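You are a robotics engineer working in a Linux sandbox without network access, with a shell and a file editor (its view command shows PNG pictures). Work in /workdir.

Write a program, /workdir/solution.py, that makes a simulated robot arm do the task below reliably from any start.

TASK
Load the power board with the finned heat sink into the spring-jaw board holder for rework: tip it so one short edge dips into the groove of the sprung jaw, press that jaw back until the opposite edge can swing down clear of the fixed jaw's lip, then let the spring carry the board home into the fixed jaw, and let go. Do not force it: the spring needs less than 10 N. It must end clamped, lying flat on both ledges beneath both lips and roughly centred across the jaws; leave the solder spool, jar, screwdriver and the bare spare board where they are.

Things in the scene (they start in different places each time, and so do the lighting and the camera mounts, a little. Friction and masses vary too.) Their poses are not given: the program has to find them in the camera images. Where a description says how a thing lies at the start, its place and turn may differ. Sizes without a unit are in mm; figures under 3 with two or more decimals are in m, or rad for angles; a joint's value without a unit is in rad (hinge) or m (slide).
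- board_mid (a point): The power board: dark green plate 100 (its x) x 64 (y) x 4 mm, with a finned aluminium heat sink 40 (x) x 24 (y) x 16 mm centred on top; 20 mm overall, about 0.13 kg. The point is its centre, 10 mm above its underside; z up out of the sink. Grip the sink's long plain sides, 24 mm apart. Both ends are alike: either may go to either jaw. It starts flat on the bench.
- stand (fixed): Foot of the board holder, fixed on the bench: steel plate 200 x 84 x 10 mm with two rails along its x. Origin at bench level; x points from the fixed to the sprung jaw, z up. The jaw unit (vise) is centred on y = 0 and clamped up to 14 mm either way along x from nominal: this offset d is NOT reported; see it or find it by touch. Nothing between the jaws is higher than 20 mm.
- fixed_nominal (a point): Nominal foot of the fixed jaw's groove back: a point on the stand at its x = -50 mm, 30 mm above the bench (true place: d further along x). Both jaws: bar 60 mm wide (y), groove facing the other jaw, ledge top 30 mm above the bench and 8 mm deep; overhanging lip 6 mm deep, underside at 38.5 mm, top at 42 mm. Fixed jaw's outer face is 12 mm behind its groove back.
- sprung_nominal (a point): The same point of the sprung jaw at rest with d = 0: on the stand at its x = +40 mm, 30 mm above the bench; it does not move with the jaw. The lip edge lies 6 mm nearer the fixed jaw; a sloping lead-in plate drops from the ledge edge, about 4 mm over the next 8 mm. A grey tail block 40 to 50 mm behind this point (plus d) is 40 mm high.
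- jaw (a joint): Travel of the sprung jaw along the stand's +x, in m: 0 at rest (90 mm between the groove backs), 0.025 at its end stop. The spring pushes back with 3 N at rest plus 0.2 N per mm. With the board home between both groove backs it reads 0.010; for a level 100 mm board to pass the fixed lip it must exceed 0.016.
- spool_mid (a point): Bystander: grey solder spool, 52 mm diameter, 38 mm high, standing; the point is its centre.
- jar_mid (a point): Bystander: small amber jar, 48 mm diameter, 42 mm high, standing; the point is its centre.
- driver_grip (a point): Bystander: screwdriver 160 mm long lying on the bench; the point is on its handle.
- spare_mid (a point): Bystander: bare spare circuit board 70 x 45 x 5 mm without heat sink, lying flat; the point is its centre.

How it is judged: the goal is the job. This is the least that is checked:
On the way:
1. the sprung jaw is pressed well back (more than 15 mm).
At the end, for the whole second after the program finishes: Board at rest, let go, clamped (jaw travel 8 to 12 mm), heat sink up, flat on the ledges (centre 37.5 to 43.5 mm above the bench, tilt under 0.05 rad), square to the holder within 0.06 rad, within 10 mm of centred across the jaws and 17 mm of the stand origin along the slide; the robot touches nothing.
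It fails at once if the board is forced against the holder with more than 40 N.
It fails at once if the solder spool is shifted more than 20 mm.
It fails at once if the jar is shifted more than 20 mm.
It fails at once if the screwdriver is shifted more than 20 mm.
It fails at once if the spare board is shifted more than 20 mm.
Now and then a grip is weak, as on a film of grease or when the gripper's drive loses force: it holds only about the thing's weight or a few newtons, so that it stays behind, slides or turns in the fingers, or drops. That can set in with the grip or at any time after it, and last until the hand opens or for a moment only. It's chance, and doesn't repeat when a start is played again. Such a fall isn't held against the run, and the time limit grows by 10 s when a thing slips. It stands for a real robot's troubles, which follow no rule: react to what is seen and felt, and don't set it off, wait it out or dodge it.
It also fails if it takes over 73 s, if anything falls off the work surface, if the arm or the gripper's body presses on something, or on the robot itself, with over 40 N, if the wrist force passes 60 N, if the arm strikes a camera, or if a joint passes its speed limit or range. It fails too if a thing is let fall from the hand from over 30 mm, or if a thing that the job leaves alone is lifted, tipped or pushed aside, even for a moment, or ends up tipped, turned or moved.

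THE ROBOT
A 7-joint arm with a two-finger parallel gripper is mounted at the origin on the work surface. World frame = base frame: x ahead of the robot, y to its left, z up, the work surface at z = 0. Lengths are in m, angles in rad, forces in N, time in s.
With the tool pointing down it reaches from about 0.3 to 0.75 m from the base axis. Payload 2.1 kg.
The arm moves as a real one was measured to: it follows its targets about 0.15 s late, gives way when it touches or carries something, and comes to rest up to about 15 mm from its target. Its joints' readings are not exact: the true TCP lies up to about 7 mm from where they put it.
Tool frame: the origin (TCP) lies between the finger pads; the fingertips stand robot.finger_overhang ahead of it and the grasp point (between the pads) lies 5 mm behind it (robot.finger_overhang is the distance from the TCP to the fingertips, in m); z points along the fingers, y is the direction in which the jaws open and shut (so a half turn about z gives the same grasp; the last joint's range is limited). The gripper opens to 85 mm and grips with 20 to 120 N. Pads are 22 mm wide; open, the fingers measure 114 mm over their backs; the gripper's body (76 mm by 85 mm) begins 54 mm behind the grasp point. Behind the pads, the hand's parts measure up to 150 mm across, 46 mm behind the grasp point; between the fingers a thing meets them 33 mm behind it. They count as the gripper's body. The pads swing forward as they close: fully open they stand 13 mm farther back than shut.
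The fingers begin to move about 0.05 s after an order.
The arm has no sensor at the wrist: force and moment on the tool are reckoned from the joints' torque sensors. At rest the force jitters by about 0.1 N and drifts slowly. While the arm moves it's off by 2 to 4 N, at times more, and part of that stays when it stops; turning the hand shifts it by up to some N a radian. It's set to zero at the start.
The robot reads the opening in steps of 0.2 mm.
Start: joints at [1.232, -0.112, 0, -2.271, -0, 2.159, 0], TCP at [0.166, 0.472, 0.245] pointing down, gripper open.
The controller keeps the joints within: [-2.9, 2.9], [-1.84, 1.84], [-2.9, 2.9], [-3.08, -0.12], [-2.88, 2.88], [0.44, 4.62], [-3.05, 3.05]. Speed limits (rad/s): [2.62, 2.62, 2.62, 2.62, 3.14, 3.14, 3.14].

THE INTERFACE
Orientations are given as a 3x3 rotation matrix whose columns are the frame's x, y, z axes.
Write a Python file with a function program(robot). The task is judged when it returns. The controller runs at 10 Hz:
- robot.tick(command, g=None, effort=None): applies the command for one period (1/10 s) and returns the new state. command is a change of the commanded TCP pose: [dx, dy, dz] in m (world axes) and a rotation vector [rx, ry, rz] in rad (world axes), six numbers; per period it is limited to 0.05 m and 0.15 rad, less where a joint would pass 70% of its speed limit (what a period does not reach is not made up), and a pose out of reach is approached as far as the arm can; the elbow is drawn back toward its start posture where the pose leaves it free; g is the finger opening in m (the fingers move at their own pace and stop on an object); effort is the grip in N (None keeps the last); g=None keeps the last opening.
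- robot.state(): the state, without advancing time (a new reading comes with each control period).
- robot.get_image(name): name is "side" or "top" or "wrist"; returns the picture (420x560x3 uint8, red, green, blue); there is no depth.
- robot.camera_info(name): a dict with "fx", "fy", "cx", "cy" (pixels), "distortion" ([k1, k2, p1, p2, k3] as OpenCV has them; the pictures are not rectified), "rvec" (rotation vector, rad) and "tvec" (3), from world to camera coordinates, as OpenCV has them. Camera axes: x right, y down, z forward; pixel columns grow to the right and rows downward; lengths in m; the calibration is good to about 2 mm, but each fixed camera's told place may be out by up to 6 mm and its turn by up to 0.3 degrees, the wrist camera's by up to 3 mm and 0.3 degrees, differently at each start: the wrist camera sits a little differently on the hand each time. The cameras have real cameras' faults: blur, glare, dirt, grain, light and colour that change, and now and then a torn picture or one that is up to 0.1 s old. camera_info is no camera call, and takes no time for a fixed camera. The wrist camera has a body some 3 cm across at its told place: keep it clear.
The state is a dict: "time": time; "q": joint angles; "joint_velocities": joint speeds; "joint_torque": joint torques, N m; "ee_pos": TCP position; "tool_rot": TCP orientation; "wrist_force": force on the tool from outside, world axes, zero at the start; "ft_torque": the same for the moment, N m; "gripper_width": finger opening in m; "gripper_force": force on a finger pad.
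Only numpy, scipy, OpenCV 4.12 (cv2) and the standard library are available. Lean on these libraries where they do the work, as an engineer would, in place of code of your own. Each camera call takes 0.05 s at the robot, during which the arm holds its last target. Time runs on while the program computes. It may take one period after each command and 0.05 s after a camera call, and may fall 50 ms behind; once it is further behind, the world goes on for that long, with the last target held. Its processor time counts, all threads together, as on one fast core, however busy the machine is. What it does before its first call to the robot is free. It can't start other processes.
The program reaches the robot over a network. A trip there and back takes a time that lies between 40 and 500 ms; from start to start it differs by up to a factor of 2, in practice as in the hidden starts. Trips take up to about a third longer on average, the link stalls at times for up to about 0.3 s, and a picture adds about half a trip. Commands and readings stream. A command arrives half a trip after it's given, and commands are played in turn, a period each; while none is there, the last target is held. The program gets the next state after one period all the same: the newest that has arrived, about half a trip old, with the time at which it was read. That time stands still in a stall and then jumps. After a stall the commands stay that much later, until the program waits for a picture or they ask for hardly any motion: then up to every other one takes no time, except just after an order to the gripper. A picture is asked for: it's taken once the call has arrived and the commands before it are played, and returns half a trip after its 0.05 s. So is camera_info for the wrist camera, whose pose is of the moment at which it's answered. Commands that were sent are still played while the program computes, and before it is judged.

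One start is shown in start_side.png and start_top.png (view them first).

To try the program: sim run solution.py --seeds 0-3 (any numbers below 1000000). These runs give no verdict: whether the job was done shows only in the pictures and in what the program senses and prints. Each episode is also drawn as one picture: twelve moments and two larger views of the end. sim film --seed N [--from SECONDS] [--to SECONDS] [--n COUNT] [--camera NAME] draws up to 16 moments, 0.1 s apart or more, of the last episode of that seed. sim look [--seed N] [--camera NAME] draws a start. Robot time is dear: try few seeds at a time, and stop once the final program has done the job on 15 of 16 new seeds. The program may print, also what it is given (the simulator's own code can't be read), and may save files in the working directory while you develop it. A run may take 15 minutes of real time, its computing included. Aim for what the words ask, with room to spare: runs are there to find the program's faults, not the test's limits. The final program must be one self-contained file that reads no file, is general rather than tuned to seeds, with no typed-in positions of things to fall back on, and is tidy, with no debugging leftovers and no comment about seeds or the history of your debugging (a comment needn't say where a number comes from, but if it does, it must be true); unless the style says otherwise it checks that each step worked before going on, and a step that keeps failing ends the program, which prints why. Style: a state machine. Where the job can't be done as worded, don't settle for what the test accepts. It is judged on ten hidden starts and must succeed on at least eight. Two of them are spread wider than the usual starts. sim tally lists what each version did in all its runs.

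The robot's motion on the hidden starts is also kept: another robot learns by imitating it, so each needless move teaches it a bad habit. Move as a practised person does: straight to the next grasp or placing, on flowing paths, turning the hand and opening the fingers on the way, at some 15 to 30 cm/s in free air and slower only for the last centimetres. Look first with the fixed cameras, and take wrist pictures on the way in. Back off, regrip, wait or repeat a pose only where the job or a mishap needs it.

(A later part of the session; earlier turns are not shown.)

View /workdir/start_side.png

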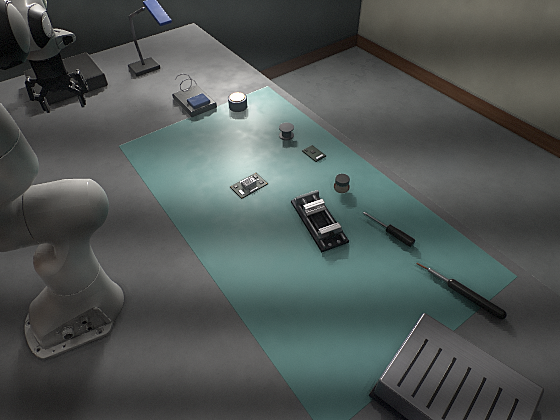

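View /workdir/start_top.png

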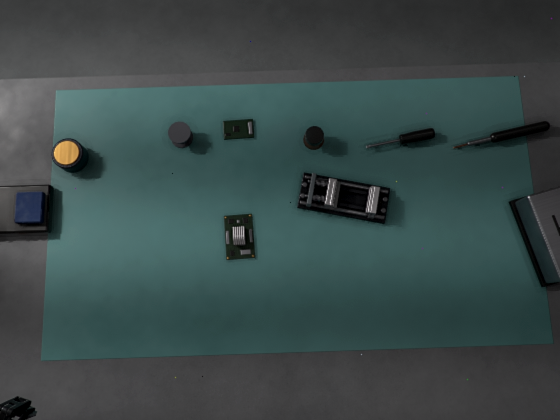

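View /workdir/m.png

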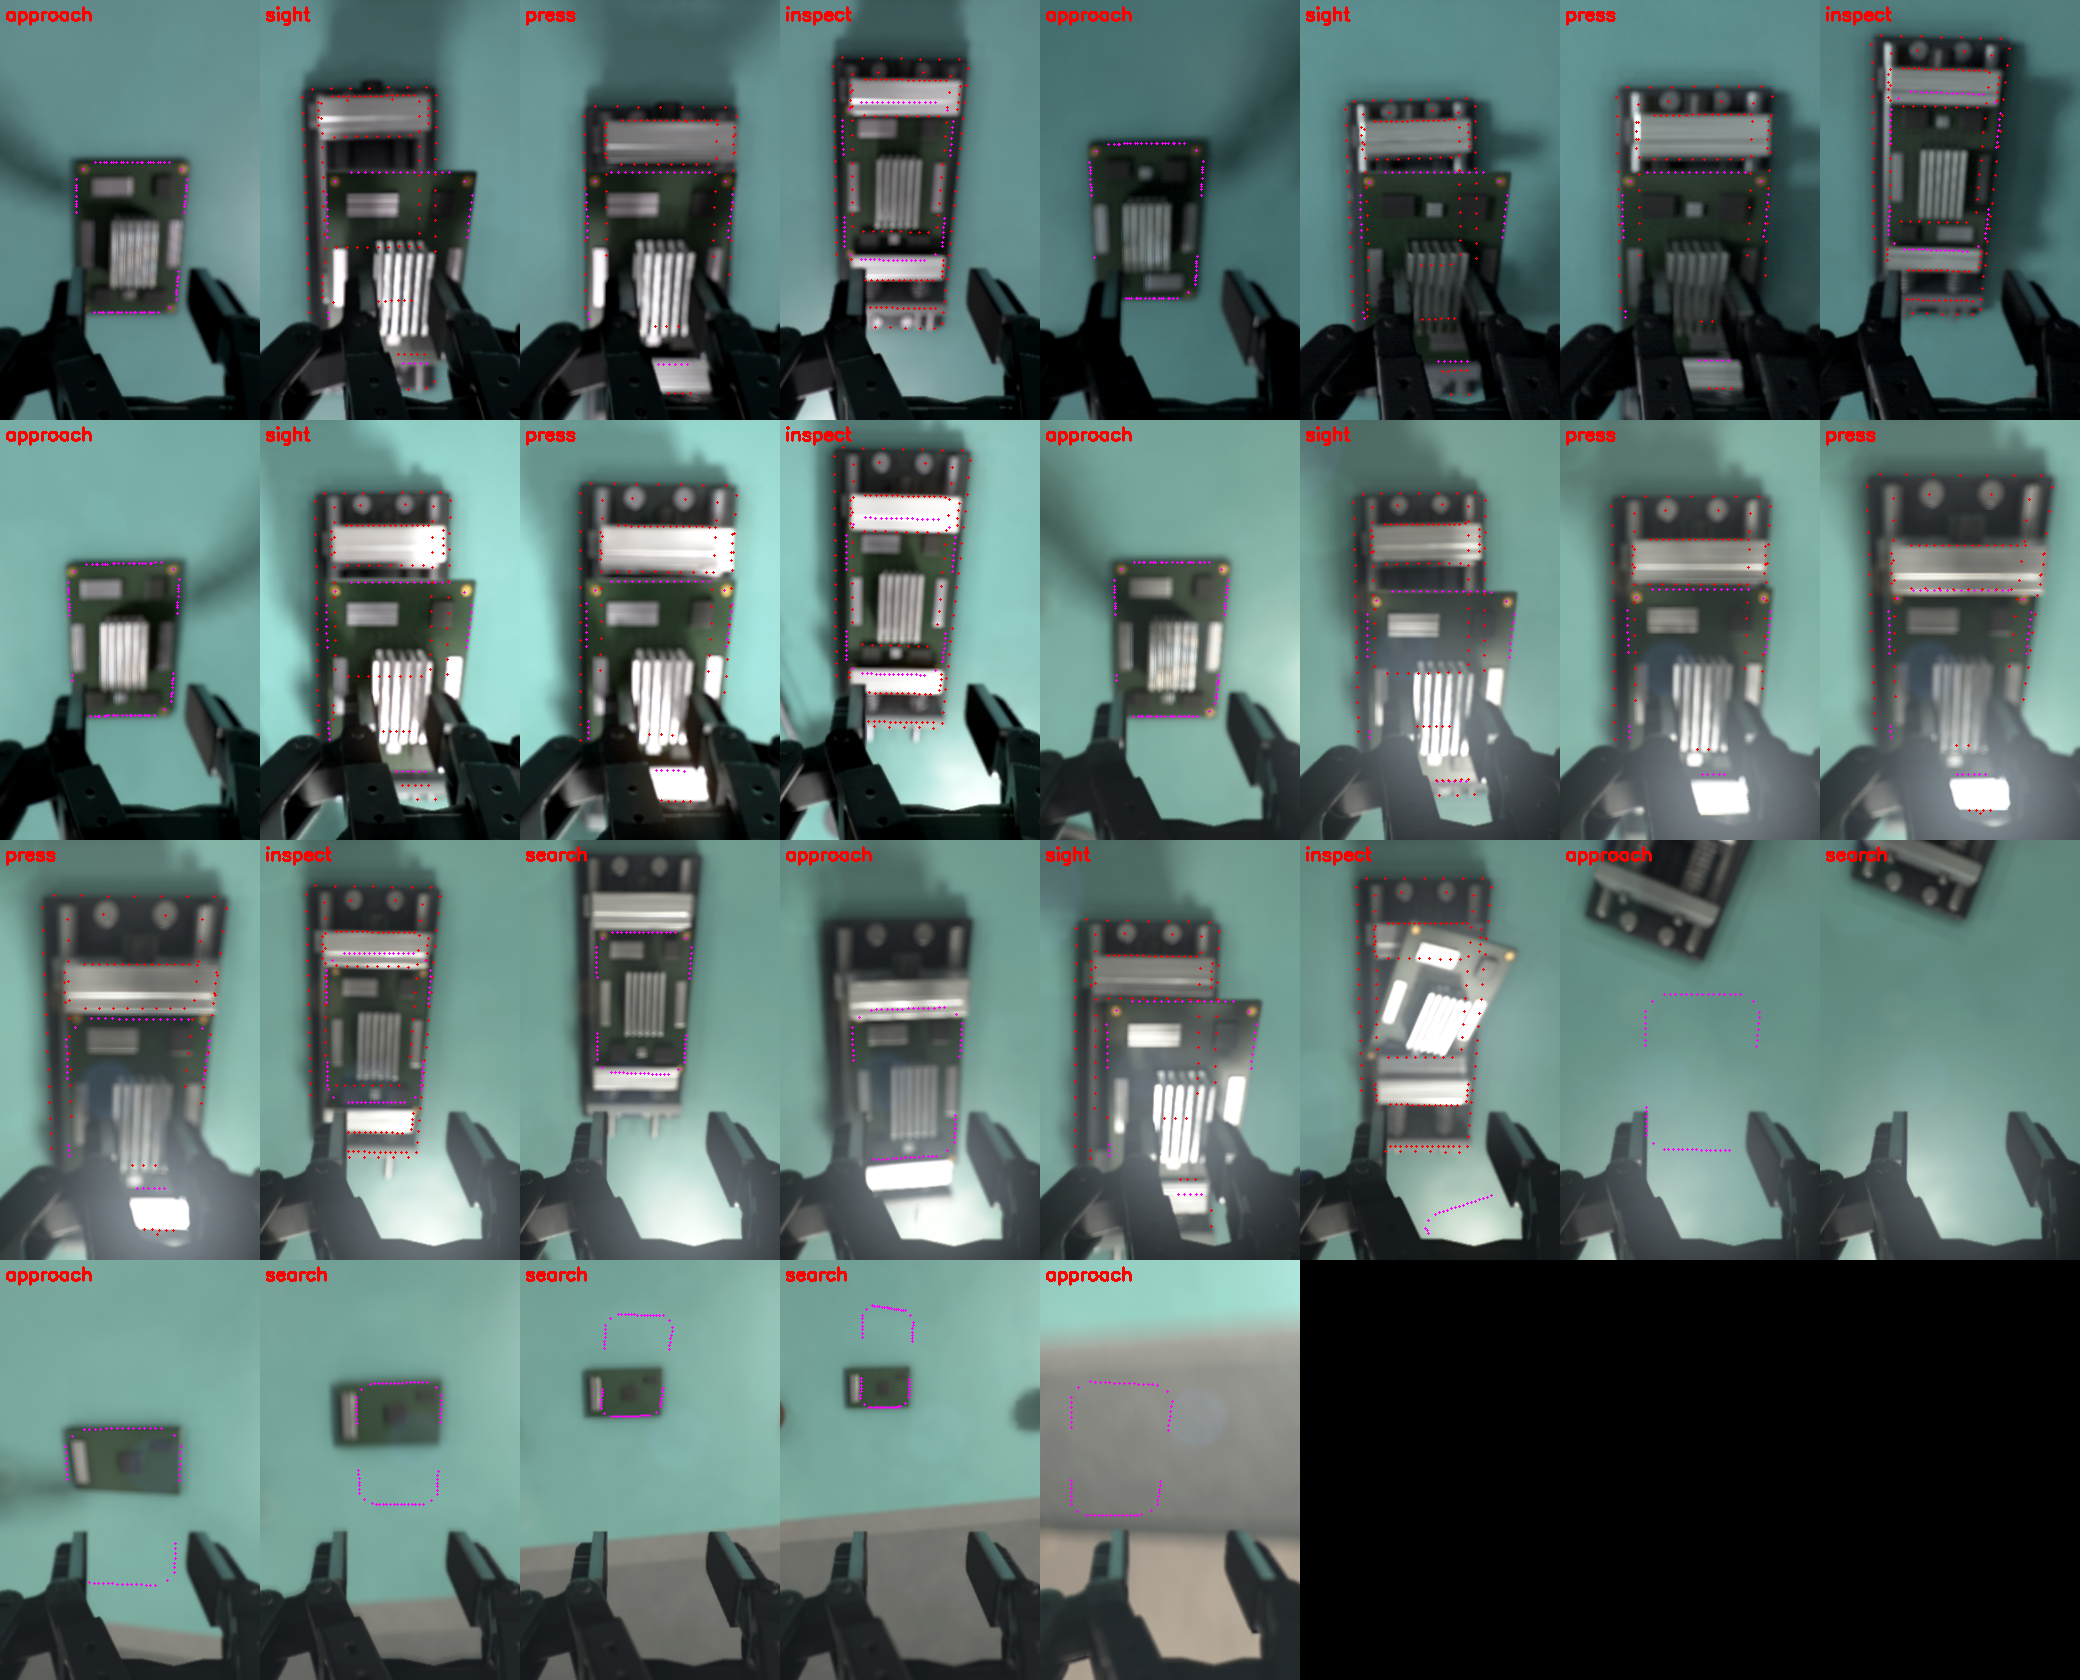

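```bash
cd /workdir; python3 show.py t 4 | sed -n '18,175p' | cut -c1-190;  python3 show.py t 3 | sed -n '18,70p' | cut -c1-190
```

```text
grasp 4.65 [598.2 279.5  34.2] err [ 3.4 -1.3 32.1 -1.8 -9.3 -0.8] b [-3.6 -2.   2.  -5.3 12.4 -2.5] [ 0.3 -2.6  0.4] 46.0 0
grasp 4.86 [598.2 279.5  19.5] err [-1.8  2.5 39.3 -1.8  3.8 11.7] b [-3.6 -2.   2.  -5.3 12.4 -2.5] [ 0.3 -1.8  0.9] 46.0 0
grasp 5.06 [598.2 279.5  17.1] err [-5.4  3.1 20.9 -2.4 12.8 16.1] b [-3.6 -2.   2.  -6.9 10.2 -2.5] [-1.3 -2.1  0.1] 46.0 0
grasp 5.26 [598.2 279.5  17.1] err [-6.5  3.1  2.4 -0.2 12.5 15.2] b [-3.6 -2.   2.  -7.9  6.5 -2.5] [-0.5 -2.  -0.5] 46.0 0
grasp 5.46 [598.2 279.5  17.1] err [-5.2  2.7  0.9  6.   9.1 12.6] b [-1.6 -1.5  2.  -9.6  3.7 -2.5] [-2.1 -0.9  0.5] 46.0 0
grasp 5.66 [598.2 279.5  17.1] err [-5.1  1.8  0.9 11.4  9.6  4.7] b [ 0.4 -1.6  2.  -9.8  2.1 -5.1] [-1.3 -1.1  0.7] 46.0 0
grasp 5.86 [598.2 279.5  17.1] err [-4.6  1.   1.1  9.3 10.1 -5.8] b [ 1.2 -1.1  2.  -8.7  0.2 -7.5] [-1.6 -1.8  0.9] 46.0 0
grasp 6.06 [598.2 279.5  17.1] err [ -1.3  -0.7   1.8   8.1   6.5 -12.8] b [ 1.8 -0.7  1.7 -5.6  1.1 -7.9] [-1.1 -0.9 -0.3] 46.0 0
grasp 6.26 [598.2 279.5  17.1] err [  0.5  -2.1   1.9   4.5   4.1 -13.9] b [ 1.7 -0.5  1.5 -2.7  2.9 -8.7] [ 0.7 -2.4 -0.5] 27.7 0
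carry 6.46 [598.2 279.5  21. ] err [ 2.1 -1.2 -1.3  3.2  0.8 -7.5] b [ 0.8 -0.4  0.7 -1.5  3.7 -8.7] [-2.5 -2.5  2.4] 22.0 82
carry 6.65 [598.2 279.5  44.2] err [  2.6  -0.8 -24.7  -1.1  -1.    2.9] b [ 0.2 -0.7  0.  -1.5  3.7 -8.7] [-2.  -2.   3.3] 23.1 39
carry 6.86 [596.9 269.2  72.5] err [ 10.2   7.6 -52.5 -19.1  -9.3   9.1] b [-0.  -0.9 -0.1 -2.3  3.1 -8.7] [-0.4 -1.8 -0.3] 23.1 36
carry 7.05 [593.3 241.   86.5] err [ 34.2  28.2 -55.4 -55.3 -35.8   7.1] b [-0.  -0.9 -0.1 -3.4  2.7 -8.7] [-1.1 -2.  -3.4] 23.1 36
carry 7.25 [587.9 199.2  87.1] err [  64.2   50.   -19.9 -111.8  -59.6    3.7] b [-0.  -0.9  0.  -3.8  3.1 -8.7] [-1.8 -0.2 -0.9] 23.1 36
carry 7.45 [581.4 148.   87.8] err [  84.3   59.8    6.6 -171.7  -70.7    7.9] b [-0.  -0.9  0.  -3.8  3.1 -8.7] [-1.2  0.2 -1.6] 23.1 36
carry 7.66 [574.1  91.5  88.5] err [  98.    59.4    7.6 -199.9  -72.4   19.3] b [-0.  -0.9  0.  -3.8  3.1 -8.7] [ 0.8 -1.3 -3.2] 23.1 36
carry 7.85 [566.8  34.   89.3] err [ 111.6   53.7    9.9 -216.3  -78.1   28.6] b [-0.  -0.9  0.  -3.8  3.1 -8.7] [-1.2  0.7 -1.8] 23.1 36
carry 8.05 [559.8 -20.3  90. ] err [ 112.5   42.3   15.7 -215.2  -80.5   33. ] b [-0.  -0.9  0.  -3.8  3.1 -8.7] [0.2 0.8 0.1] 23.1 37
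carry 8.24 [553.8 -67.4  90.7] err [ 105.2   32.4   18.3 -202.   -73.8   37.5] b [-0.  -0.9  0.  -3.8  3.1 -8.7] [-0.4  0.5 -1.6] 23.1 37
carry 8.46 [ 549.3 -102.9   91.1] err [  81.8   21.9   16.  -163.6  -54.4   39.3] b [-0.  -0.9  0.  -3.8  3.1 -8.6] [ 1.5 -1.  -1.6] 23.1 37
carry 8.66 [ 546.7 -122.6   91.4] err [  54.2   14.2   11.1 -118.8  -33.9   36.9] b [-0.  -0.9  0.  -3.8  3.1 -8.5] [ 0.2  0.8 -1.7] 23.1 37
sight 8.86 [ 28.  60. 260.] [ 50.2   3.7  57.5 -66.1 246.1   7.3] b [-0.8 -0.3  0. ] [ 1.6  4.7 -7.9] F [-0.1 -0.3 -1.4] 23.1 37
dip 9.57 [ 27.   61.9 257.5] [ 32.6   0.1  58.9 -15.7 260.9   8. ] b [ 0.2 -0.3  1.6] [-1.   4.7  0.6] F [-0.7  0.1  0. ] 23.1 37
dip 9.78 [  9.9  61.1 258.5] [ 32.6   0.1  58.9 -15.7 260.9   8. ] b [ 0.6 -0.3  2.3] [-2.1  4.7  4.1] F [-0.2  0.1  0.4] 23.1 37
dip 9.97 [ -7.2  55.7 259.5] [ 30.8   0.2  59.5 -10.2 262.9   7.5] b [ 0.6 -0.3  2.3] [-2.8  4.6  6.3] F [ 0.2 -1.6 -0.5] 23.1 37
dip 10.18 [-15.  45. 260.] [ 13.9  -0.   59.8  -6.1 263.8   7.8] b [ 0.6 -0.3  2.3] [-3.5  4.2  7. ] F [ 0.   0.1 -0. ] 23.1 37
dip 10.38 [-15.   34.7 260. ] [ -5.7   0.   57.4  -5.4 262.9   7. ] b [ 0.6 -0.3  2.3] [-4.   4.2  7.4] F [-0.2 -0.1  0.5] 23.1 37
dip 10.57 [-12.1  30.  260. ] [-15.4   1.9  48.6  -3.6 261.5   5.6] b [ 0.6 -0.3  2.3] [-4.   4.2  7.4] F [-0.3 -0.5 -0.2] 23.1 37
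dip 10.78 [ -6.9  30.  260. ] [-15.3   2.3  35.9   4.4 261.2   6.5] b [ 0.6 -0.3  2.3] [-4.   4.2  7.4] F [ 0.3 -0.3  0.9] 23.1 37
press 10.97 [ -3.4  30.  256.9] [-14.4   2.8  28.1  10.6 260.9   7.7] b [ 0.6 -0.3  2.3] [-4.   4.2  7.4] F [-0.9 -1.3  0.9] 23.1 37
press 11.18 [ -0.   30.  241.7] [ -8.1   1.9  28.6  16.3 257.2   4.9] b [ 0.6 -0.3  2.3] [-4.   4.2  6.9] F [-0.6 -0.4  0.1] 23.1 37
press 11.38 [  4.5  30.  229.2] [ -2.1   1.2  28.8  20.3 254.1   2.5] b [ 0.6 -0.3  2.3] [-4.   4.2  4.1] F [-1.5  0.1  0.4] 23.1 37
press 11.57 [ 10.5  30.  215. ] [ -1.3   1.4  28.4  18.1 250.8   3.5] b [ 0.6 -0.3  2.3] [-4.   4.2  3.3] F [-3.8  0.3  0.5] 23.1 37
press 11.78 [ 16.5  30.  200.8] [  2.6   1.4  28.4   9.2 238.5   4. ] b [ 0.6 -0.3  2.3] [-4.   3.8  3.3] F [-4.2 -1.9  2.8] 21.8 84
press 11.97 [ 20.4  30.  191.4] [  8.3   1.4  28.6   5.  227.    3.1] b [ 0.6 -0.3  2.3] [-4.   3.7  3.3] F [-4.9 -1.3  1.8] 21.8 84
press 12.18 [ 21.  30. 190.] [ 14.3   1.4  28.7   2.8 212.7   2.6] b [ 0.6 -0.3  2.3] [-4.   2.8  3.3] F [-5.4 -0.7  0.8] 21.8 84
press 12.91 [ 19.3  26.8 189.4] [ 17.2  -0.3  25.   -3.5 197.    1.1] b [ 1.1 -0.5  2.3] [-4.   0.9  3.3] F [-7.8 -1.   0.4] 21.8 84
press 13.11 [ 20.7  29.4 189.9] [ 17.2  -0.3  25.   -3.5 197.    1.1] b [ 1.5 -0.6  2.3] [-4.  -0.4  3.3] F [-8.  -1.   0.5] 21.8 84
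press 13.3 [ 21.  30. 190.] [ 17.3  -0.3  25.   -3.1 196.8   1.2] b [ 1.6 -0.7  2.3] [-4.  -0.9  3.3] F [-8.1 -0.7  0.5] 21.8 84
press 13.5 [ 21.  30. 190.] [ 18.8  -0.3  25.2  -0.8 195.5   1. ] b [ 1.6 -0.7  2.3] [-4.  -1.   3.3] F [-8.5 -0.2 -0.5] 21.8 84
swing 13.7 [ 21.  30. 173.] [ 19.8  -0.3  25.6   0.2 194.6   0.5] b [ 1.9 -0.7  2.4] [-4.  -1.1  3.3] F [-7.2 -0.9 -1.9] 21.8 84
swing 13.91 [ 21.1  29.9 133.7] [ 19.8  -0.3  25.6   0.  194.5   0.5] b [ 2.1 -0.7  2.6] [-4.  -1.3  3.3] F [-7.2 -0.9 -2.1] 21.8 84
swing 14.1 [21.1 29.9 90. ] [ 20.1  -0.   25.8  -0.2 185.2   3.9] b [ 2.2 -0.7  2.7] [-4.  -1.3  3.3] F [-7.  -1.2 -1.6] 21.8 84
swing 14.31 [21.  30.  59.6] [ 20.6   0.2  25.8   1.1 145.5   8.5] b [ 2.3 -0.7  2.7] [-4.  -1.3  3.3] F [-5.3  0.2 -0.1] 21.8 84
ease_ 14.51 [20.5 30.  52.6] [20.7  0.4 25.7  1.4 97.6  9.6] b [ 2.3 -0.7  2.7] [-4.  -1.3  3.3] F [-6.7 -0.7 -0.4] 21.8 84
ease_ 14.71 [17.5 30.  37.6] [20.7  0.5 25.8  1.2 61.5 10. ] b [ 2.3 -0.7  2.8] [-4.  -1.3  3.3] F [-6.7 -0.8 -1.6] 21.8 84
ease_ 14.9 [13.5 30.  17.4] [20.6  0.6 25.8  0.8 52.6  9.9] b [ 2.3 -0.7  2.8] [-4.  -1.3  3.3] F [-6.4  0.1 -1.3] 21.8 84
ease_ 15.11 [10.5 29.7 -0.2] [18.9  0.6 25.8  0.4 43.2 10.1] b [ 2.3 -0.7  2.8] [-4.  -1.3  3.3] F [-5.6  1.4 -1.1] 21.8 84
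ease_ 15.31 [10.  29.3 -7.4] [18.8  0.6 26.8  0.4 18.   9.7] b [ 2.3 -0.7  2.8] [-4.  -1.3  3.3] F [ 0.3 -0.4 -0.5] 21.8 84
ease_ 15.51 [ 10.  29. -10.] [18.7  0.6 27.9  0.4 -4.9  9.4] b [ 1.  -0.7  2.8] [-4.  -1.3  3.3] F [3.8 0.7 2.2] 21.8 84
ease_ 15.71 [ 10.  29. -10.] [ 18.6   0.6  28.1   0.4 -14.8   9.5] b [-1.4 -0.7  2.8] [-4.  -1.3  3.3] F [4.5 0.2 1.4] 21.8 84
ease_ 15.9 [ 10.  29. -10.] [ 18.4   0.6  28.2   0.4 -16.4   9.4] b [-2.8 -0.7  2.8] [-4.  -1.3  3.3] F [7.1 1.2 1.9] 21.8 84
ease_ 16.11 [ 10.  29. -10.] [ 18.3   0.6  28.2   0.3 -18.    9.4] b [-4.5 -0.7  2.8] [-4.  -1.3  3.3] F [8.4 1.7 2.8] 21.8 85
ease_ 16.3 [ 10.  29. -10.] [ 18.3   0.6  28.3   0.2 -19.6   9.5] b [-6.3 -0.7  2.8] [-4.  -1.   3.3] F [9.1 0.9 2.8] 21.8 85
ease_ 16.51 [ 10.  29. -10.] [ 18.2   0.6  28.5  -0.  -21.2   9.4] b [-7.9 -0.7  2.8] [-4.   0.   3.3] F [10.5  0.3  2.1] 21.8 85
ease_ 16.7 [ 10.  29. -10.] [ 18.2   0.6  28.6   0.  -22.7   9.1] b [-9.5 -0.7  2.8] [-4.   1.4  3.3] F [11.8  0.4  1.9] 21.8 84
ease_ 16.9 [ 10.  29. -10.] [ 18.1   0.6  28.6   0.1 -22.9   8.7] b [-11.2  -0.7   2.8] [-4.   2.9  3.3] F [12.2  0.2  1.1] 21.8 84
press 17.11 [ 10.3  29.  -10.4] [ 18.    0.6  28.6   0.1 -22.9   8.6] b [-13.4  -0.7   2.8] [-4.   5.7  3.3] F [13.4  0.3  0.8] 21.8 84
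press 17.31 [ 12.4  29.2 -12.8] [ 18.    0.6  28.6   0.2 -22.9   8.6] b [-15.8  -0.7   2.8] [-4.   8.6  3.3] F [14.4  0.3  0.6] 21.8 84
press 17.51 [ 15.5  29.5 -16.4] [ 17.9   0.6  28.6   0.2 -22.9   8.6] b [-16.1  -0.    2.8] [-4.  10.7  3.3] F [15.1  0.1  0.3] 21.8 84
press 17.71 [ 18.6  29.8 -20.1] [ 18.    0.6  28.6   0.2 -22.9   8.6] b [-16.4   0.9   2.8] [-4.  12.5  3.3] F [14.6 -0.1  0. ] 21.8 84
press 17.9 [ 20.7  30.  -22.5] [ 18.2   0.6  28.6   0.5 -23.    8.6] b [-16.6   1.4   2.8] [-4.  12.8  3.3] F [11.1 -0.1 -0.4] 21.8 84
press 18.11 [ 21.   30.  -22.9] [ 18.4   0.6  28.6   0.9 -23.2   6.7] b [-16.6   1.5   2.8] [-4.  12.8  3.3] F [ 7.  -0.7  0.1] 21.8 84
swing 18.84 [ 21.   29.8 -14.8] [ 18.6   0.4  28.5   2.9 -25.6   2.5] b [-15.5   1.5   2.8] [-4.1 12.8  3.3] F [ 5.2 -1.2  0.5] 21.8 84
swing 18.97 [21.  29.9  8.4] [ 18.6   0.4  28.5   3.  -25.6   2.5] b [-15.1   1.5   2.8] [-4.1 12.8  3.3] F [ 5.4 -1.   0.5] 21.8 84
swing 19.24 [21.  29.9 34.3] [ 18.6   0.5  28.5   4.4 -24.9   2.3] b [-14.6   1.5   2.8] [-4.1 12.8  3.3] F [ 4.9 -0.9  0.5] 21.8 84
swing 19.43 [21.  30.  52.3] [ 18.6   0.6  28.3   6.1 -22.1   2.1] b [-13.9   1.5   2.8] [-4.1 14.7  3.3] F [ 4.6 -1.1 -0.1] 21.8 84
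ease_ 19.63 [20.5 30.  52.6] [18.7  0.4 28.   7.6 -4.3 -0.2] b [-13.4   1.5   2.8] [-4.1 24.3  3.3] F [1.2 1.6 0.4] 21.8 84
ease_ 19.84 [17.5 30.  37.6] [18.6  0.3 27.9  7.6 21.8 -3.2] b [-12.9   1.5   2.8] [-4.1 31.5  3.3] F [-0.1 -0.6 -0.8] 21.8 84
ease_ 20.04 [13.5 30.  17.4] [18.4  0.3 27.9  7.3 40.5 -4.9] b [-12.3   1.5   2.8] [-4.1 35.2  3.3] F [-0.2 -0.6 -2.8] 21.8 84
ease_ 20.24 [10.5 29.7 -0.2] [18.3  0.3 27.9  7.3 47.5 -5. ] b [-12.3   1.5   2.8] [-4.1 35.2  3.3] F [ 0.4  0.3 -2.7] 21.8 84
ease_ 20.44 [10.  29.3 -7.4] [18.1  0.1 28.   4.2 46.  -4.9] b [-12.3   1.5   2.8] [-4.1 33.5  3.3] F [ 3.9  0.1 -1.6] 21.8 84
ease_ 20.62 [ 10.  29. -10.] [18.   0.  28.9  1.8 33.2 -3.3] b [-13.3   1.5   2.8] [-4.1 26.1  3.3] F [ 8.  -1.  -2.3] 21.8 84
ease_ 20.84 [ 10.  29. -10.] [18.1  0.2 29.2  2.1 13.1 -2.7] b [-15.6   1.5   2.8] [-4.1 21.3  3.3] F [11.6 -1.5 -2.6] 21.8 84
ease_ 21.04 [ 10.  29. -10.] [18.1  0.2 29.3  2.2  5.4 -2.8] b [-16.7   1.6   2.8] [-4.1 21.3  3.3] F [15.2 -1.6 -2.9] 21.8 84
ease_ 21.24 [ 10.  29. -10.] [18.1  0.3 29.5  2.4 -3.  -3. ] b [-16.9   2.2   2.8] [-4.1 19.9  3.3] F [16.2 -1.5 -3.2] 21.8 84
ease_ 21.43 [ 10.  29. -10.] [18.1  0.3 29.6  2.5 -9.6 -3.2] b [-17.3   3.1   2.8] [-4.1 19.9  3.3] F [18.1 -2.3 -4. ] 21.8 84
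ease_ 21.63 [ 10.  29. -10.] [ 18.    0.4  29.2   2.1 -12.1  -4.1] b [-17.5   3.7   2.8] [-4.1 19.9  3.3] F [17.4 -3.  -3.5] 21.8 84
ease_ 21.83 [ 10.  29. -10.] [ 18.    0.4  29.2   2.2 -13.6  -3.9] b [-17.8   4.4   2.8] [-4.1 19.9  3.3] F [17.7 -3.3 -3.5] 21.8 84
ease_ 22.04 [ 10.  29. -10.] [ 18.    0.4  29.1   2.1 -14.2  -4.6] b [-18.1   5.1   2.8] [-4.1 19.9  3.3] F [16.8 -3.3 -2.2] 21.8 84
press 22.24 [ 10.3  29.  -10.1] [ 18.    0.5  29.1   2.1 -14.4  -4.6] b [-18.4   5.9   2.8] [-4.1 20.   3.3] F [17.4 -4.2 -1.8] 21.8 84
press 22.43 [ 12.4  29.2 -10.9] [ 18.    0.5  29.    2.1 -14.7  -5.1] b [-18.7   6.7   2.8] [-4.1 20.2  3.3] F [16.9 -3.7 -1. ] 21.8 84
press 22.63 [ 15.5  29.5 -12.1] [ 18.    0.5  28.9   2.1 -15.   -6. ] b [-19.    7.5   2.8] [-4.1 20.4  3.3] F [16.8 -3.8 -1.7] 21.8 84
press 22.82 [ 18.6  29.8 -13.4] [ 18.    0.6  28.9   2.2 -15.3  -7.3] b [-19.3   8.4   2.8] [-4.1 20.5  3.3] F [16.2 -4.7 -1.8] 21.8 84
press 23.04 [ 20.7  30.  -14.2] [ 18.2   0.6  28.9   2.5 -15.5  -8.7] b [-19.4   8.6   2.8] [-4.1 20.5  3.3] F [13.4 -4.9 -1.1] 21.8 84
press 23.24 [ 21.   30.  -14.3] [ 18.4   0.8  28.8   2.8 -15.7  -9.8] b [-19.4   8.6   2.8] [-4.1 20.5  3.3] F [ 9.5 -4.9 -1.1] 21.8 84
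swing 24.06 [24.3 25.3 40.2] [ 22.4   1.6  23.3 -10.7  36.5  -9.7] b [-18.3   7.5   2.8] [-4.  20.5  3.3] F [ 4.7 -3.8 -1.1] 21.8 84
swing 24.24 [23.2 26.8 45.2] [ 22.4   1.6  23.3 -10.7  36.5  -9.7] b [-17.8   7.    2.8] [-4.  20.5  3.3] F [ 5.  -3.8 -1.2] 21.8 84
swing 24.48 [22.  28.6 50.6] [ 22.4   1.6  23.3 -10.6  36.5  -9.7] b [-17.6   6.7   2.8] [-4.  20.5  3.3] F [ 4.5 -3.8 -1.3] 21.8 84
swing 24.67 [21.1 29.8 54.4] [ 22.4   1.6  23.3  -8.7  37.6 -10. ] b [-17.5   6.4   2.8] [-4.  20.5  3.3] F [ 4.  -3.6 -2.6] 21.8 84
ease_ 24.88 [20.5 30.  52.6] [ 22.3   1.8  23.3  -4.4  39.9 -10.1] b [-17.5   6.4   2.8] [-4.  21.4  3.3] F [ 4.4 -3.2 -3.4] 21.8 84
ease_ 25.07 [17.5 30.  37.6] [22.4  2.1 23.4 -1.7 41.7 -9.8] b [-17.5   6.1   3.4] [-4.  23.9  3.3] F [ 5.  -3.3 -5.7] 21.8 84
ease_ 25.27 [13.5 30.  17.4] [22.4  2.1 23.4 -1.4 42.3 -9.9] b [-17.8   5.7   4.4] [-4.1 26.4  3.3] F [ 5.4 -3.6 -6.1] 21.8 84
ease_ 25.48 [10.5 29.7 -0.2] [22.2  1.9 23.6 -5.2 38.9 -9.5] b [-17.8   5.7   4.5] [-4.1 26.4  3.3] F [ 9.5 -1.9 -5.8] 21.8 84
ease_ 25.68 [10.  29.3 -7.4] [22.3  2.  24.5 -5.6 20.6 -7.8] b [-18.3   5.8   4.5] [-4.1 26.4  3.3] F [13.9 -3.9 -9.2] 21.8 83
set_d 25.88 [10.5 28.8 -8.9] [22.3  2.8 24.9 -5.7  0.4 -4.8] b [-18.7   6.8   4.5] [-4.1 26.4  3.3] F [ 18.6  -6.  -11.4] 21.8 83
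set_d 26.07 [13.9 27.7 -3.5] [22.2  3.1 24.8 -5.6 -9.9 -3.3] b [-18.6   6.7   4.6] [-4.1 26.4  3.3] F [ 21.3  -6.3 -10.1] 21.8 83
set_d 26.27 [18.5 26.2  3.7] [ 22.2   3.2  24.9  -5.7 -11.6  -3.2] b [-18.6   6.6   4.7] [-4.1 26.4  3.3] F [ 21.   -6.8 -10.1] 21.8 83
set_d 26.47 [21.9 25.1  9.1] [ 22.3   3.3  24.7  -4.9 -11.3  -2.8] b [-18.9   7.4   4.7] [-4.1 26.4  3.3] F [18.3 -6.4 -9.2] 21.8 83
relea 26.67 [22.4 25.  10. ] [22.3  3.7 24.2 -1.1 -4.9 -2.8] b [-18.8   7.2   4.7] [-4.1 26.4  3.3] F [11.8 -4.8 -6.4] 21.8 83
relea 26.86 [22.4 25.  10. ] [22.3  3.8 23.7 -0.7  3.  -3.1] b [-18.5   6.4   4.7] [-4.1 26.4  3.3] F [ 9.6 -4.  -3.8] 21.8 84
relea 27.07 [22.4 25.  10. ] [10.7  3.  22.6  2.3 22.  -4.7] b [-18.2   5.7   4.7] [-4.1 26.4  3.3] F [0.5 0.7 0.2] 40.1 0
inspe 27.27 [22.4 37.  10. ] [ 2.2  2.  22.4 -2.3 31.  -5.8] b [-14.    5.2   5.8] [-3.4 18.9  3.3] F [0.1 0.  1.3] 46.0 0
inspe 27.48 [23.5 61.7 12.6] [ 3.9  1.7 22.8  0.7 31.  -6.9] b [-9.8  4.8  6.3] [-2.7 13.4  3.3] F [-1.3 -0.2  1. ] 46.0 0
inspe 27.67 [29.9 81.5 27.5] [ 5.7  1.3 30.6  3.4 29.8 -7.6] b [-6.9  4.9  6.3] [-1.6 10.9  3.3] F [ 0.7 -0.9 -0.3] 46.0 0
inspe 27.88 [36.3 84.1 42.5] [10.9  0.9 60.  11.4 26.4 -9.5] b [-6.8  4.9  6.3] [-1.2  9.1  3.1] F [-1.2  0.2  1.5] 46.0 0
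inspe 28.07 [37.4 84.  45.1] [ 20.8   3.2  87.5   9.   27.4 -10.6] b [-6.5  4.9  6.3] [-1.2  8.9  2.1] F [ 0.4 -0.6  1.7] 46.0 0
searc 28.91 [ 540.2 -130.2  116.7] err [-5.4  6.8  1.7 13.3  1.  -0. ] b [-2.3 -3.   2.5 -8.8  2.1 -3.3] [ 2.  -1.4  0.9] 46.0 0
searc 29.1 [ 540.4 -129.2  128.6] err [ -6.4   6.6 -10.1  13.3   0.9   0. ] b [-0.1 -2.6  0.6 -8.8  2.1 -5.5] [ 2.2 -1.8  0.6] 46.0 0
searc 29.3 [ 541.3 -123.3  138.4] err [-11.7   2.4 -20.1   9.8   0.5  -1.8] b [ 0.3 -2.6  0.4 -8.8  2.1 -7.1] [-0.6 -1.7 -1. ] 46.0 0
searc 29.51 [ 542.4 -116.1  140. ] err [-16.2  -4.6 -14.8   7.   -0.   -5.2] b [ 0.3 -2.6  0.4 -8.7  2.3 -7.8] [-0.9 -1.1 -0.5] 46.0 0
searc 29.71 [ 543.  -112.6  140. ] err [-13.9  -6.1  -4.4   5.8   0.3  -4.3] b [ 0.3 -2.6  0.4 -8.5  2.7 -8.1] [-0.5 -1.8 -0.5] 46.0 0
appro 30.52 [ 542.5 -115.6  136.4] err [  2.   -2.4   3.9   3.5   6.  -10.5] b [-0.4 -2.1  0.4 -8.5  2.7 -8.2] [ 0.2 -1.5 -0.2] 46.0 0
appro 30.7 [ 539.6 -132.6  116. ] err [ 19.8   2.3  23.5   0.7  40.2 -56.7] b [-1.2 -1.6  0.4 -8.5  2.7 -8.2] [ 0.  -1.4 -0.4] 46.0 0
appro 30.92 [ 536.8 -149.7   95.6] err [ 38.    9.4  40.1  -7.1  74.1 -98.8] b [-1.4 -1.5  0.4 -8.5  2.7 -8.2] [ 0.9 -1.6  0.8] 46.0 0
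appro 31.11 [ 536.3 -152.6   92.1] err [ 24.9  11.3  27.  -18.   59.6 -70.6] b [-1.4 -1.5  0.4 -8.5  2.7 -8.2] [ 0.4 -0.  -0.2] 46.0 0
grasp 31.83 [ 534.8 -150.4   90. ] err [ -5.2  -5.2  -2.4 -15.1  10.5  36. ] b [-2.3  0.8  3.6 -3.7  0.8 -4.8] [-0.3 -0.7 -0.1] 46.0 0
grasp 32.03 [ 533.2 -147.    75.5] err [ -6.7  -7.2  12.1 -19.3   9.6  72.3] b [-2.6  1.7  4.9 -1.7  0.1 -3.6] [-1.  -0.1 -0.3] 46.0 0
grasp 32.24 [ 533.1 -145.4   55.9] err [ -3.8  -4.6  34.1 -17.1   2.9  56.1] b [-2.7  1.9  5.3 -1.7  0.1 -3.6] [ 0.5 -1.4  0.1] 46.0 0
grasp 32.43 [ 533.  -144.1   41.3] err [ 0.8  3.5 40.6 -9.4 -0.1 16.5] b [-2.7  1.9  5.3 -1.8 -0.3 -3.6] [-2.1 -0.7  1.3] 46.0 0
grasp 32.64 [ 533.  -143.9   39. ] err [ 0.3  7.3 23.3 -8.4  0.9 11.6] b [-2.7  1.9  4.7 -2.7 -2.5 -3.1] [0.9 0.5 0.3] 46.0 0
grasp 32.83 [ 533.  -143.9   39. ] err [-0.4  7.   6.9 -8.6  1.3 10.9] b [-2.6  1.9  4.7 -3.2 -4.  -2.1] [-0.1 -0.2  0. ] 46.0 0
grasp 33.04 [ 533.  -143.9   39. ] err [-0.3  6.8  3.  -8.3  1.5  9.9] b [-0.6  1.1  4.2 -3.9 -5.9 -1.1] [-2.7 -0.6  5.2] 46.0 2
grasp 33.24 [ 533.  -143.9   39. ] err [-0.3  6.8  3.  -8.1  1.4  9.9] b [ 1.4  0.4  3.  -4.6 -7.8 -0.1] [-3.1 -1.   4.9] 46.0 2
grasp 33.44 [ 533.  -143.9   39. ] err [-0.3  6.7  3.  -7.6  1.4  9.8] b [ 2.6 -0.   2.4 -5.2 -9.5  0.7] [-3.2 -1.1  4.3] 46.0 2
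grasp 33.62 [ 533.  -143.9   39. ] err [ 0.2  3.7  3.6 -6.9  1.   4.6] b [  4.1  -0.6   1.6  -5.7 -10.7   1.4] [-0.5 -1.6  1.3] 46.0 0
grasp 33.84 [ 533.  -143.9   39. ] err [ 0.3  2.   2.8 -5.6  0.8  3.5] b [  4.1  -0.6   0.7  -5.7 -10.7   2. ] [-4.7 -1.   5.9] 46.0 3
grasp 34.03 [ 533.  -143.9   39. ] err [ 0.4 -0.3  3.8 -5.   0.7 -2.6] b [  4.2  -0.6   0.3  -5.7 -10.7   2. ] [ 0.4 -0.6  1.9] 37.6 1
carry 34.23 [ 533.  -143.9   41.6] err [ 0.8 -1.2  2.7 -4.1  0.1 -2.5] b [  3.8  -0.5  -1.4  -5.7 -10.7   2.3] [-6.4  0.2 10.2] 22.0 80
carry 34.44 [ 533.  -143.9   57.5] err [ -0.4  -1.8 -13.2  -3.9   0.1  -2.5] b [  3.4  -0.4  -3.   -5.7 -10.7   2.3] [-6.2  0.3  9.8] 22.0 80
carry 34.63 [ 533.6 -142.9   77.4] err [ -2.3  -2.3 -33.   -2.1 -24.8   0.3] b [  3.3  -0.4  -3.7  -5.7 -10.7   2.3] [-6.1  0.4  9.8] 22.0 80
carry 34.83 [ 534.9 -140.4   88.6] err [ -3.   -2.1 -43.5   1.8 -87.    6.3] b [  3.3  -0.4  -3.7  -5.7 -10.7   2.3] [-3.9 -2.3 -1.4] 22.0 79
carry 35.04 [ 536.7 -137.1   91. ] err [  -3.    -2.1  -43.6   13.7 -163.5    9.7] b [  3.3  -0.4  -2.1  -5.7 -10.7   2.3] [  0.7  -1.2 -18.6] 22.0 79
carry 35.24 [ 538.5 -133.7   93.4] err [  -1.7   -1.5  -42.3   18.6 -202.9   13.9] b [  3.3  -0.4  -0.1  -6.5 -10.4   2.3] [  3.8  -3.  -25.8] 22.0 79
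carry 35.43 [ 539.9 -131.2   95.3] err [  -4.4   -0.3  -42.6   18.1 -193.    15.2] b [ 3.5  0.1  2.1 -8.  -9.8  2.3] [ -1.   -8.6 -28.9] 21.8 85
carry 35.64 [ 540.4 -130.2   96.1] err [  -2.6    0.9  -42.7   11.  -139.9    8.4] b [  4.    1.5   4.1 -11.2  -8.6   2.3] [  2.8 -11.4 -34.4] 21.8 83
dip 36.5 [ 22.5  62.9 260.4] [ 26.   -2.4  65.6  12.9 268.2 -10.6] b [ 5.7 -5.3  7.3] [-19.2   6.9  -0.2] F [ 8.  -3.1  5.6] 21.8 84
dip 36.7 [ 11.8  62.1 260.3] [ 28.5   0.   69.8  17.  271.1  -8.1] b [ 2.8 -1.1  3.8] [-9.9  5.9 -7.7] F [ 7.7 -3.7  5.9] 21.8 84
dip 36.9 [ -2.6  59.7 260.1] [ 27.8   1.6  68.5  15.3 271.9  -5.3] b [ 1.5 -0.   1.7] [ -8.6   4.2 -11.7] F [ 7.3 -3.2  4.7] 21.8 84
dip 37.09 [-13.3  50.6 260. ] [ 19.    2.7  66.3   2.4 274.   -1.7] b [ 1.5 -0.   1.7] [ -8.6   1.8 -12.9] F [ 9.5 -3.   5.9] 21.8 84
dip 37.3 [-15.   39.5 260. ] [ -1.5   3.9  60.5 -14.7 271.3  -0.1] b [ 1.5 -0.   1.7] [ -8.6  -0.1 -11.6] F [ 6.3 -2.1  5.5] 21.8 84
dip 37.49 [-14.2  31.3 260. ] [-12.9   2.3  54.2 -18.8 267.4  -2.8] b [ 1.5 -0.   1.7] [-8.6 -0.9 -9.1] F [ 5.9 -3.2  5.5] 21.8 84
dip 37.69 [ -9.5  30.  260. ] [-14.9   2.   40.5 -16.6 263.9  -1.1] b [ 1.5 -0.   1.7] [-8.6 -1.  -7.3] F [ 6.4 -2.9  5.7] 21.8 84
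dip 37.9 [ -4.8  30.  260. ] [-13.4   2.4  29.6 -10.8 260.1   0.4] b [ 1.5 -0.   1.7] [-8.6 -1.  -6.8] F [ 7.  -1.3  7.1] 21.8 84
set_d 38.1 [ -5.7  30.  248.1] [-11.6   2.5  27.1  -7.  259.1   0.4] b [ 1.5 -0.   1.7] [-8.6 -1.  -6.8] F [ 3.6 -2.4  7.2] 21.8 84
set_d 38.3 [ -8.8  30.  222. ] [ -6.9  -0.2  29.3  -0.9 258.2  -5.7] b [ 1.5 -0.   1.7] [-8.6 -1.  -6.8] F [ 4.2 -1.5  8.2] 21.8 84
set_d 38.5 [-11.9  30.  196. ] [ -6.2  -0.9  29.8  -3.5 255.8  -6.7] b [ 1.5 -0.   1.7] [-8.6 -1.  -6.8] F [ 5.2 -1.1  8.2] 21.8 84
set_d 38.7 [-13.4  30.  184.1] [ -8.4  -0.1  29.  -10.4 233.7  -0.6] b [ 1.5 -0.   1.7] [-8.6 -1.  -6.8] F [ 7.2 -2.6  6.8] 21.8 84
relea 38.9 [-13.4  30.  184.1] [-12.4   0.5  27.4 -11.7 204.4   2. ] b [ 1.5 -0.   1.7] [-8.6 -1.  -6.8] F [ 7.9 -1.5  5.9] 21.8 84
relea 39.1 [-13.4  30.  184.1] [-14.    0.5  27.3 -11.7 187.4   2.2] b [ 1.5 -0.   1.7] [-8.6 -1.  -6.8] F [ 7.9 -2.   5.2] 25.4 0
inspe 39.29 [-13.4  33.2 184.1] [-12.7  -0.2  29.1 -10.6 185.3  -0.8] b [ 1.5 -0.   2.1] [-8.6 -1.  -4.1] F [ 5.5 -1.8  5.1] 46.0 0
inspe 39.5 [-13.4  52.5 184.1] [-12.5   0.3  29.3 -10.2 185.   -0.4] b [ 1.3 -0.   2.1] [-8.6 -1.  -2. ] F [ 5.4 -2.6  4.4] 46.0 0
inspe 39.7 [ -2.3  77.8 136.6] [-12.4  -0.1  30.2 -10.5 184.7  -2. ] b [ 1.2 -0.   2.1] [-8.6 -1.  -1.2] F [ 5.7 -2.3  5. ] 46.0 0
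inspe 39.9 [17.9 92.8 48.4] [-11.9  -4.1  44.3  -9.5 181.9 -15.4] b [ 1.2 -0.   2.1] [-7.9 -1.  -0.2] F [ 8.  -2.4  4.2] 46.0 0
inspe 40.09 [28.7 94.9  1. ] [ -4.9  -4.7  73.1 -10.9 152.7 -18.4] b [ 1.2 -0.   2.1] [-7.4 -1.  -0.2] F [ 6.6 -2.7  5. ] 46.0 0
appro 40.92 [ 543.3 -127.8  117.1] err [ -3.8   0.2   2.3 -14.4  -7.5   0.3] b [ 0.8  0.7  1.5 -1.8 -7.2 -0.2] [-1.   0.1 -0.4] 46.0 0
appro 41.13 [543.7 -90.6 115.6] err [-39.8  -9.3   2.7 -92.9 -26.9  15.9] b [ 1.2  0.   0.8 -1.8 -7.2 -0.2] [-1.  -0.1 -0.4] 46.0 0
appro 41.33 [544.3 -37.  113.4] err [ -91.4  -12.7    0.4 -201.7  -50.3   44. ] b [ 1.3 -0.1  0.7 -1.8 -7.2 -0.2] [-0.6 -2.7 -0.4] 46.0 0
grasp 4.68 [587.9 158.7  52.9] err [  5.1  -0.7  14.6 -23.5  -4.5  -0.1] b [-0.4 -0.6  2.4 -0.3 -0.5  1.9] [ 5.9 -1.  -0.8] 46.0 0
grasp 4.88 [587.9 158.7  32. ] err [  3.7  -0.1  33.8 -15.6  -9.8  -3.5] b [-0.4 -0.6  2.4 -0.3 -0.5  2.6] [6.7 0.1 0.8] 46.0 0
grasp 5.08 [587.9 158.7  16.4] err [  4.2   2.3  30.5 -11.7 -19.5   2.8] b [-0.4 -0.6  2.4 -1.2 -2.3  4.3] [5.9 1.2 0.4] 46.0 0
grasp 5.28 [587.9 158.7  14. ] err [  4.9   1.8   9.9 -10.  -19.3   4.7] b [-0.4 -0.6  2.4 -2.9 -5.3  5.6] [ 5.7 -1.5  2. ] 46.0 0
grasp 5.48 [587.9 158.7  14. ] err [  3.   -0.4   3.2  -7.5 -15.4   0.3] b [-0.3 -0.7  2.4 -4.7 -8.9  7.1] [5.9 0.4 0.8] 46.0 0
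grasp 5.68 [587.9 158.7  14. ] err [ 2.  -0.2  3.4  3.5 -9.6  3.3] b [  0.8  -1.3   0.8  -6.2 -11.7   7.6] [ 4.5 -0.1  5. ] 40.1 2
grasp 5.88 [587.9 158.7  14. ] err [-0.2 -1.2  5.2 14.6  1.1  2.9] b [  0.8  -1.3  -0.6  -6.3 -11.8   5.6] [ 5.6 -0.2  4. ] 22.0 83
carry 6.08 [587.9 158.7  28.2] err [-0.3 -1.2 -9.1 20.3  2.8  4.5] b [  0.7  -1.2  -2.3  -6.2 -11.9  -0.7] [4.4 0.3 9.1] 22.0 83
carry 6.28 [588.6 155.8  57.7] err [  1.6  -3.3 -38.3  28.7   1.1   4.6] b [  0.7  -1.2  -3.2  -6.1 -11.9  -5.9] [ 5.6 -0.1  3.1] 22.0 83
carry 6.48 [593.4 134.5  82.4] err [ 16.  -18.5 -53.1 108.1  -3.    2.9] b [  0.7  -1.2  -3.2  -5.6 -11.7  -7.1] [ 5.8 -0.5 -4. ] 22.0 82
carry 6.67 [601.9  96.7  86.9] err [ 44.  -37.  -23.2 223.  -22.8 -12.2] b [  0.7  -1.2  -2.9  -5.3 -11.3  -7.1] [ 7.3  1.2 -2.4] 22.0 82
carry 6.88 [612.9  47.4  87.6] err [ 67.1 -31.6   4.4 297.9 -43.  -32.5] b [  0.7  -1.2  -2.9  -5.3 -11.3  -7.1] [ 6.1  0.8 -0.1] 22.0 83
carry 7.08 [625.4  -8.1  88.4] err [ 84.9 -10.2   6.6 344.9 -67.4 -41. ] b [  0.7  -1.2  -2.9  -5.3 -11.3  -7.1] [ 4.9 -0.1 -1.7] 22.0 82
carry 7.28 [638.2 -64.9  89.2] err [ 88.7  13.5  11.3 364.6 -62.  -56.9] b [  0.7  -1.2  -2.9  -5.3 -11.3  -7.1] [ 4.1  1.4 -1.4] 22.0 83
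carry 7.47 [ 650.2 -118.    90. ] err [ 83.9  27.9  13.4 359.8 -52.8 -83.3] b [  0.7  -1.2  -2.9  -5.3 -11.3  -7.1] [ 3.  -0.1 -0.6] 22.0 82
carry 7.68 [ 660.1 -162.1   90.6] err [ 65.5  34.4   9.9 303.6 -47.2 -82.7] b [  0.7  -1.2  -2.9  -5.3 -11.3  -7.1] [ 1.5 -0.1 -0.4] 22.0 82
carry 7.88 [ 666.9 -192.3   91. ] err [ 45.3  32.1   7.  231.7 -40.4 -72.2] b [  0.7  -1.2  -2.9  -5.3 -11.3  -7.1] [ 2.1  0.5 -1.6] 22.0 82
carry 8.08 [ 669.4 -203.5   91.2] err [ 20.3  16.3   0.4 112.3 -27.7 -42.7] b [  0.7  -1.2  -2.9  -5.3 -11.3  -7.1] [ 1.2  1.5 -0.9] 22.0 82
dip 8.63 [ 23.9  61.1 259.1] [ 28.1   0.8  53.2 -10.8 243.9 -12.4] b [-1.1 -0.3 -0.8] [-9.6  4.5 -7.1] F [-1.6 -0.9  0.6] 22.0 82
dip 8.83 [ 12.8  60.8 259.4] [ 27.2   0.6  53.4 -11.6 244.5 -12.6] b [-2.   0.5  2.2] [-6.5  8.7 -7.1] F [-2.6 -0.7  0.3] 22.0 82
dip 9.03 [ -2.2  59.1 259.7] [ 19.9   0.3  55.   -2.9 261.3 -10.5] b [-2.   0.5  2.9] [-4.9  9.5 -7.1] F [ 1.5  0.1 -0.2] 22.0 82
dip 9.22 [-13.3  50.6 260. ] [  2.6  -1.7  59.2  -9.7 271.7 -12.3] b [-2.   0.5  2.9] [-3.4  8.6 -7.5] F [ 1.4 -1.6  2.3] 22.0 82
dip 9.43 [-15.   39.5 260. ] [-13.    0.1  56.2 -19.8 271.1  -3. ] b [-2.   0.5  2.9] [-2.3  6.4 -6.3] F [0.7 0.2 1.9] 22.0 82
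dip 9.63 [-14.2  31.3 260. ] [-16.9   2.6  46.2 -22.1 256.7   6.4] b [-2.   0.5  2.9] [-2.3  5.8 -2.2] F [-0.1 -1.9  1.7] 22.0 82
dip 9.82 [ -9.5  30.  260. ] [-14.2   3.3  34.6 -14.4 249.1   9.2] b [-2.   0.5  2.9] [-2.3  7.3  1. ] F [-0.5 -1.2  1.6] 22.0 82
dip 10.03 [ -4.8  30.  260. ] [-13.6   3.   29.5  -4.3 251.3   8.5] b [-2.   0.5  2.9] [-2.3 10.3  1.5] F [-1.6  0.6  3.3] 22.0 82
press 10.23 [ -2.  30. 250.] [-11.2   1.5  30.5   6.1 260.7   4.8] b [-1.7  0.5  2.9] [-2.3 10.4  1.5] F [-2.5  1.   3.9] 22.0 83
press 10.43 [  2.2  30.  234.8] [ -5.5   0.1  31.3  10.2 261.7   0.3] b [-0.6  0.5  2.9] [-2.3 10.4  1.5] F [-2.5  1.1  5.2] 22.0 83
press 10.62 [  7.4  30.  222.4] [ -1.1  -0.7  31.   10.6 248.6   0. ] b [-0.7  0.5  2.9] [-2.3 10.4  1.5] F [-3.5  1.9  6.6] 22.0 83
press 10.83 [ 13.6  30.  207.6] [  2.9  -1.5  31.    8.9 231.4   0. ] b [-0.7  0.5  2.9] [-2.3 10.4  1.5] F [-5.7  0.9  6.5] 22.0 83
press 11.03 [ 18.8  30.  195.2] [  9.2  -1.5  31.   12.9 219.8   0.3] b [-0.7  0.5  2.9] [-2.3 10.4  1.5] F [-6.6  0.   6.7] 22.0 83
press 11.23 [ 21.  30. 190.] [ 14.2  -1.4  31.   15.1 208.1   0.8] b [-0.7  0.5  2.9] [-2.3 10.4  1.5] F [-7.5  1.   6. ] 22.0 83
swing 11.78 [ 22.3  29.8 184.7] [ 20.2  -3.3  30.8   7.8 192.5   0.6] b [-0.1  0.6  2.9] [-2.3 10.4 -0.4] F [-7.5 -0.4  4.7] 22.0 83
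swing 11.97 [ 22.   29.8 154.5] [ 20.2  -3.3  30.8   7.8 192.4   0.6] b [0.5 0.7 2.9] [-2.3 10.4 -2.3] F [-7.2 -0.7  4.6] 22.0 83
swing 12.18 [ 21.6  29.9 111. ] [ 20.5  -3.2  30.8   4.7 185.    1.3] b [0.8 0.8 2.9] [-2.3 10.4 -2.3] F [-5.8 -1.6  3.5] 22.0 83
swing 12.38 [21.2 29.9 72. ] [ 20.2  -3.2  30.6  -8.9 154.3  -0.6] b [1.  1.  2.9] [-2.3 10.4 -2.3] F [-5.7 -0.3  5.7] 22.0 83
swing 12.57 [21. 30. 55.] [ 19.4  -2.9  30.3  -9.2 107.8  -1.1] b [1.3 1.3 2.9] [-2.3 10.4 -2.3] F [-6.7  0.3  4.2] 22.0 83
ease_ 12.78 [20.5 30.  52.6] [19.4 -2.7 30.2 -8.5 71.3 -1.8] b [1.7 1.7 2.9] [-2.3 10.4 -2.3] F [-7.8 -1.9  4.5] 22.0 83
ease_ 12.97 [17.5 30.  37.6] [19.9 -2.6 30.3 -8.4 63.9 -2.7] b [2.  2.4 2.9] [-2.3  8.7 -2.3] F [-7.7 -1.7  3.3] 22.0 83
ease_ 13.18 [13.5 30.  17.4] [19.8 -2.5 30.2 -8.5 61.  -3.7] b [2.  2.6 2.9] [-2.3  7.7 -2.3] F [-6.1 -1.6  4.1] 22.0 83
ease_ 13.38 [10.5 29.7 -0.2] [17.  -1.7 30.1 -8.6 39.5 -2.8] b [2.  2.6 2.9] [-2.3  7.7 -2.3] F [-4.5 -1.9  3.5] 22.0 83
ease_ 13.58 [10.  29.3 -7.4] [11.6 -1.1 30.1 -8.6 18.1 -1.4] b [2.  2.6 2.9] [-2.3  7.7 -2.3] F [-2.3 -1.7  2.7] 22.0 83
ease_ 13.78 [ 10.  29. -10.] [11.6 -0.8 30.1 -8.4  3.2 -0.9] b [2.  2.6 2.9] [-2.3  7.7 -2.3] F [-0.6 -1.4  2.7] 22.0 83
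relea 13.98 [ 10.  29. -10.] [11.5 -0.8 30.1 -8.4  0.9 -0.9] b [2.  2.6 2.9] [-2.3  7.7 -2.3] F [ 0.8 -1.9  3.3] 22.0 83
inspe 14.18 [ 10.   32.5 -10. ] [11.4  1.5 28.2 -8.3  0.4  3.8] b [1.6 2.6 2.9] [-2.3  5.3 -0.9] F [ 0.2 -0.4  1.1] 42.6 0
inspe 14.38 [ 10.   53.8 -10. ] [11.5  1.9 28.1 -8.5 -0.6  4.4] b [1.3 1.9 3.3] [-2.5  3.1  0.8] F [0.8 0.  1.1] 46.0 0
inspe 14.58 [15.  79.3 -8. ] [11.1 -1.4 36.5 -7.9 -3.3 -6.4] b [1.3 1.9 3.3] [-2.6  2.3  1.8] F [-1.  -0.   0.3] 46.0 0
inspe 14.78 [24.3 91.6 -4.3] [ 11.4  -3.3  63.6  -7.3  -6.  -13. ] b [1.3 1.9 3.3] [-1.6  2.2  2.3] F [-1.5 -0.9  0.6] 46.0 0
inspe 14.98 [29.3 91.6 -2.2] [ 19.7  -0.6  93.    3.1 -10.7 -11.5] b [1.3 1.9 3.3] [-0.3  2.2  2.4] F [-1.6  0.6  2.2] 46.0 0
```

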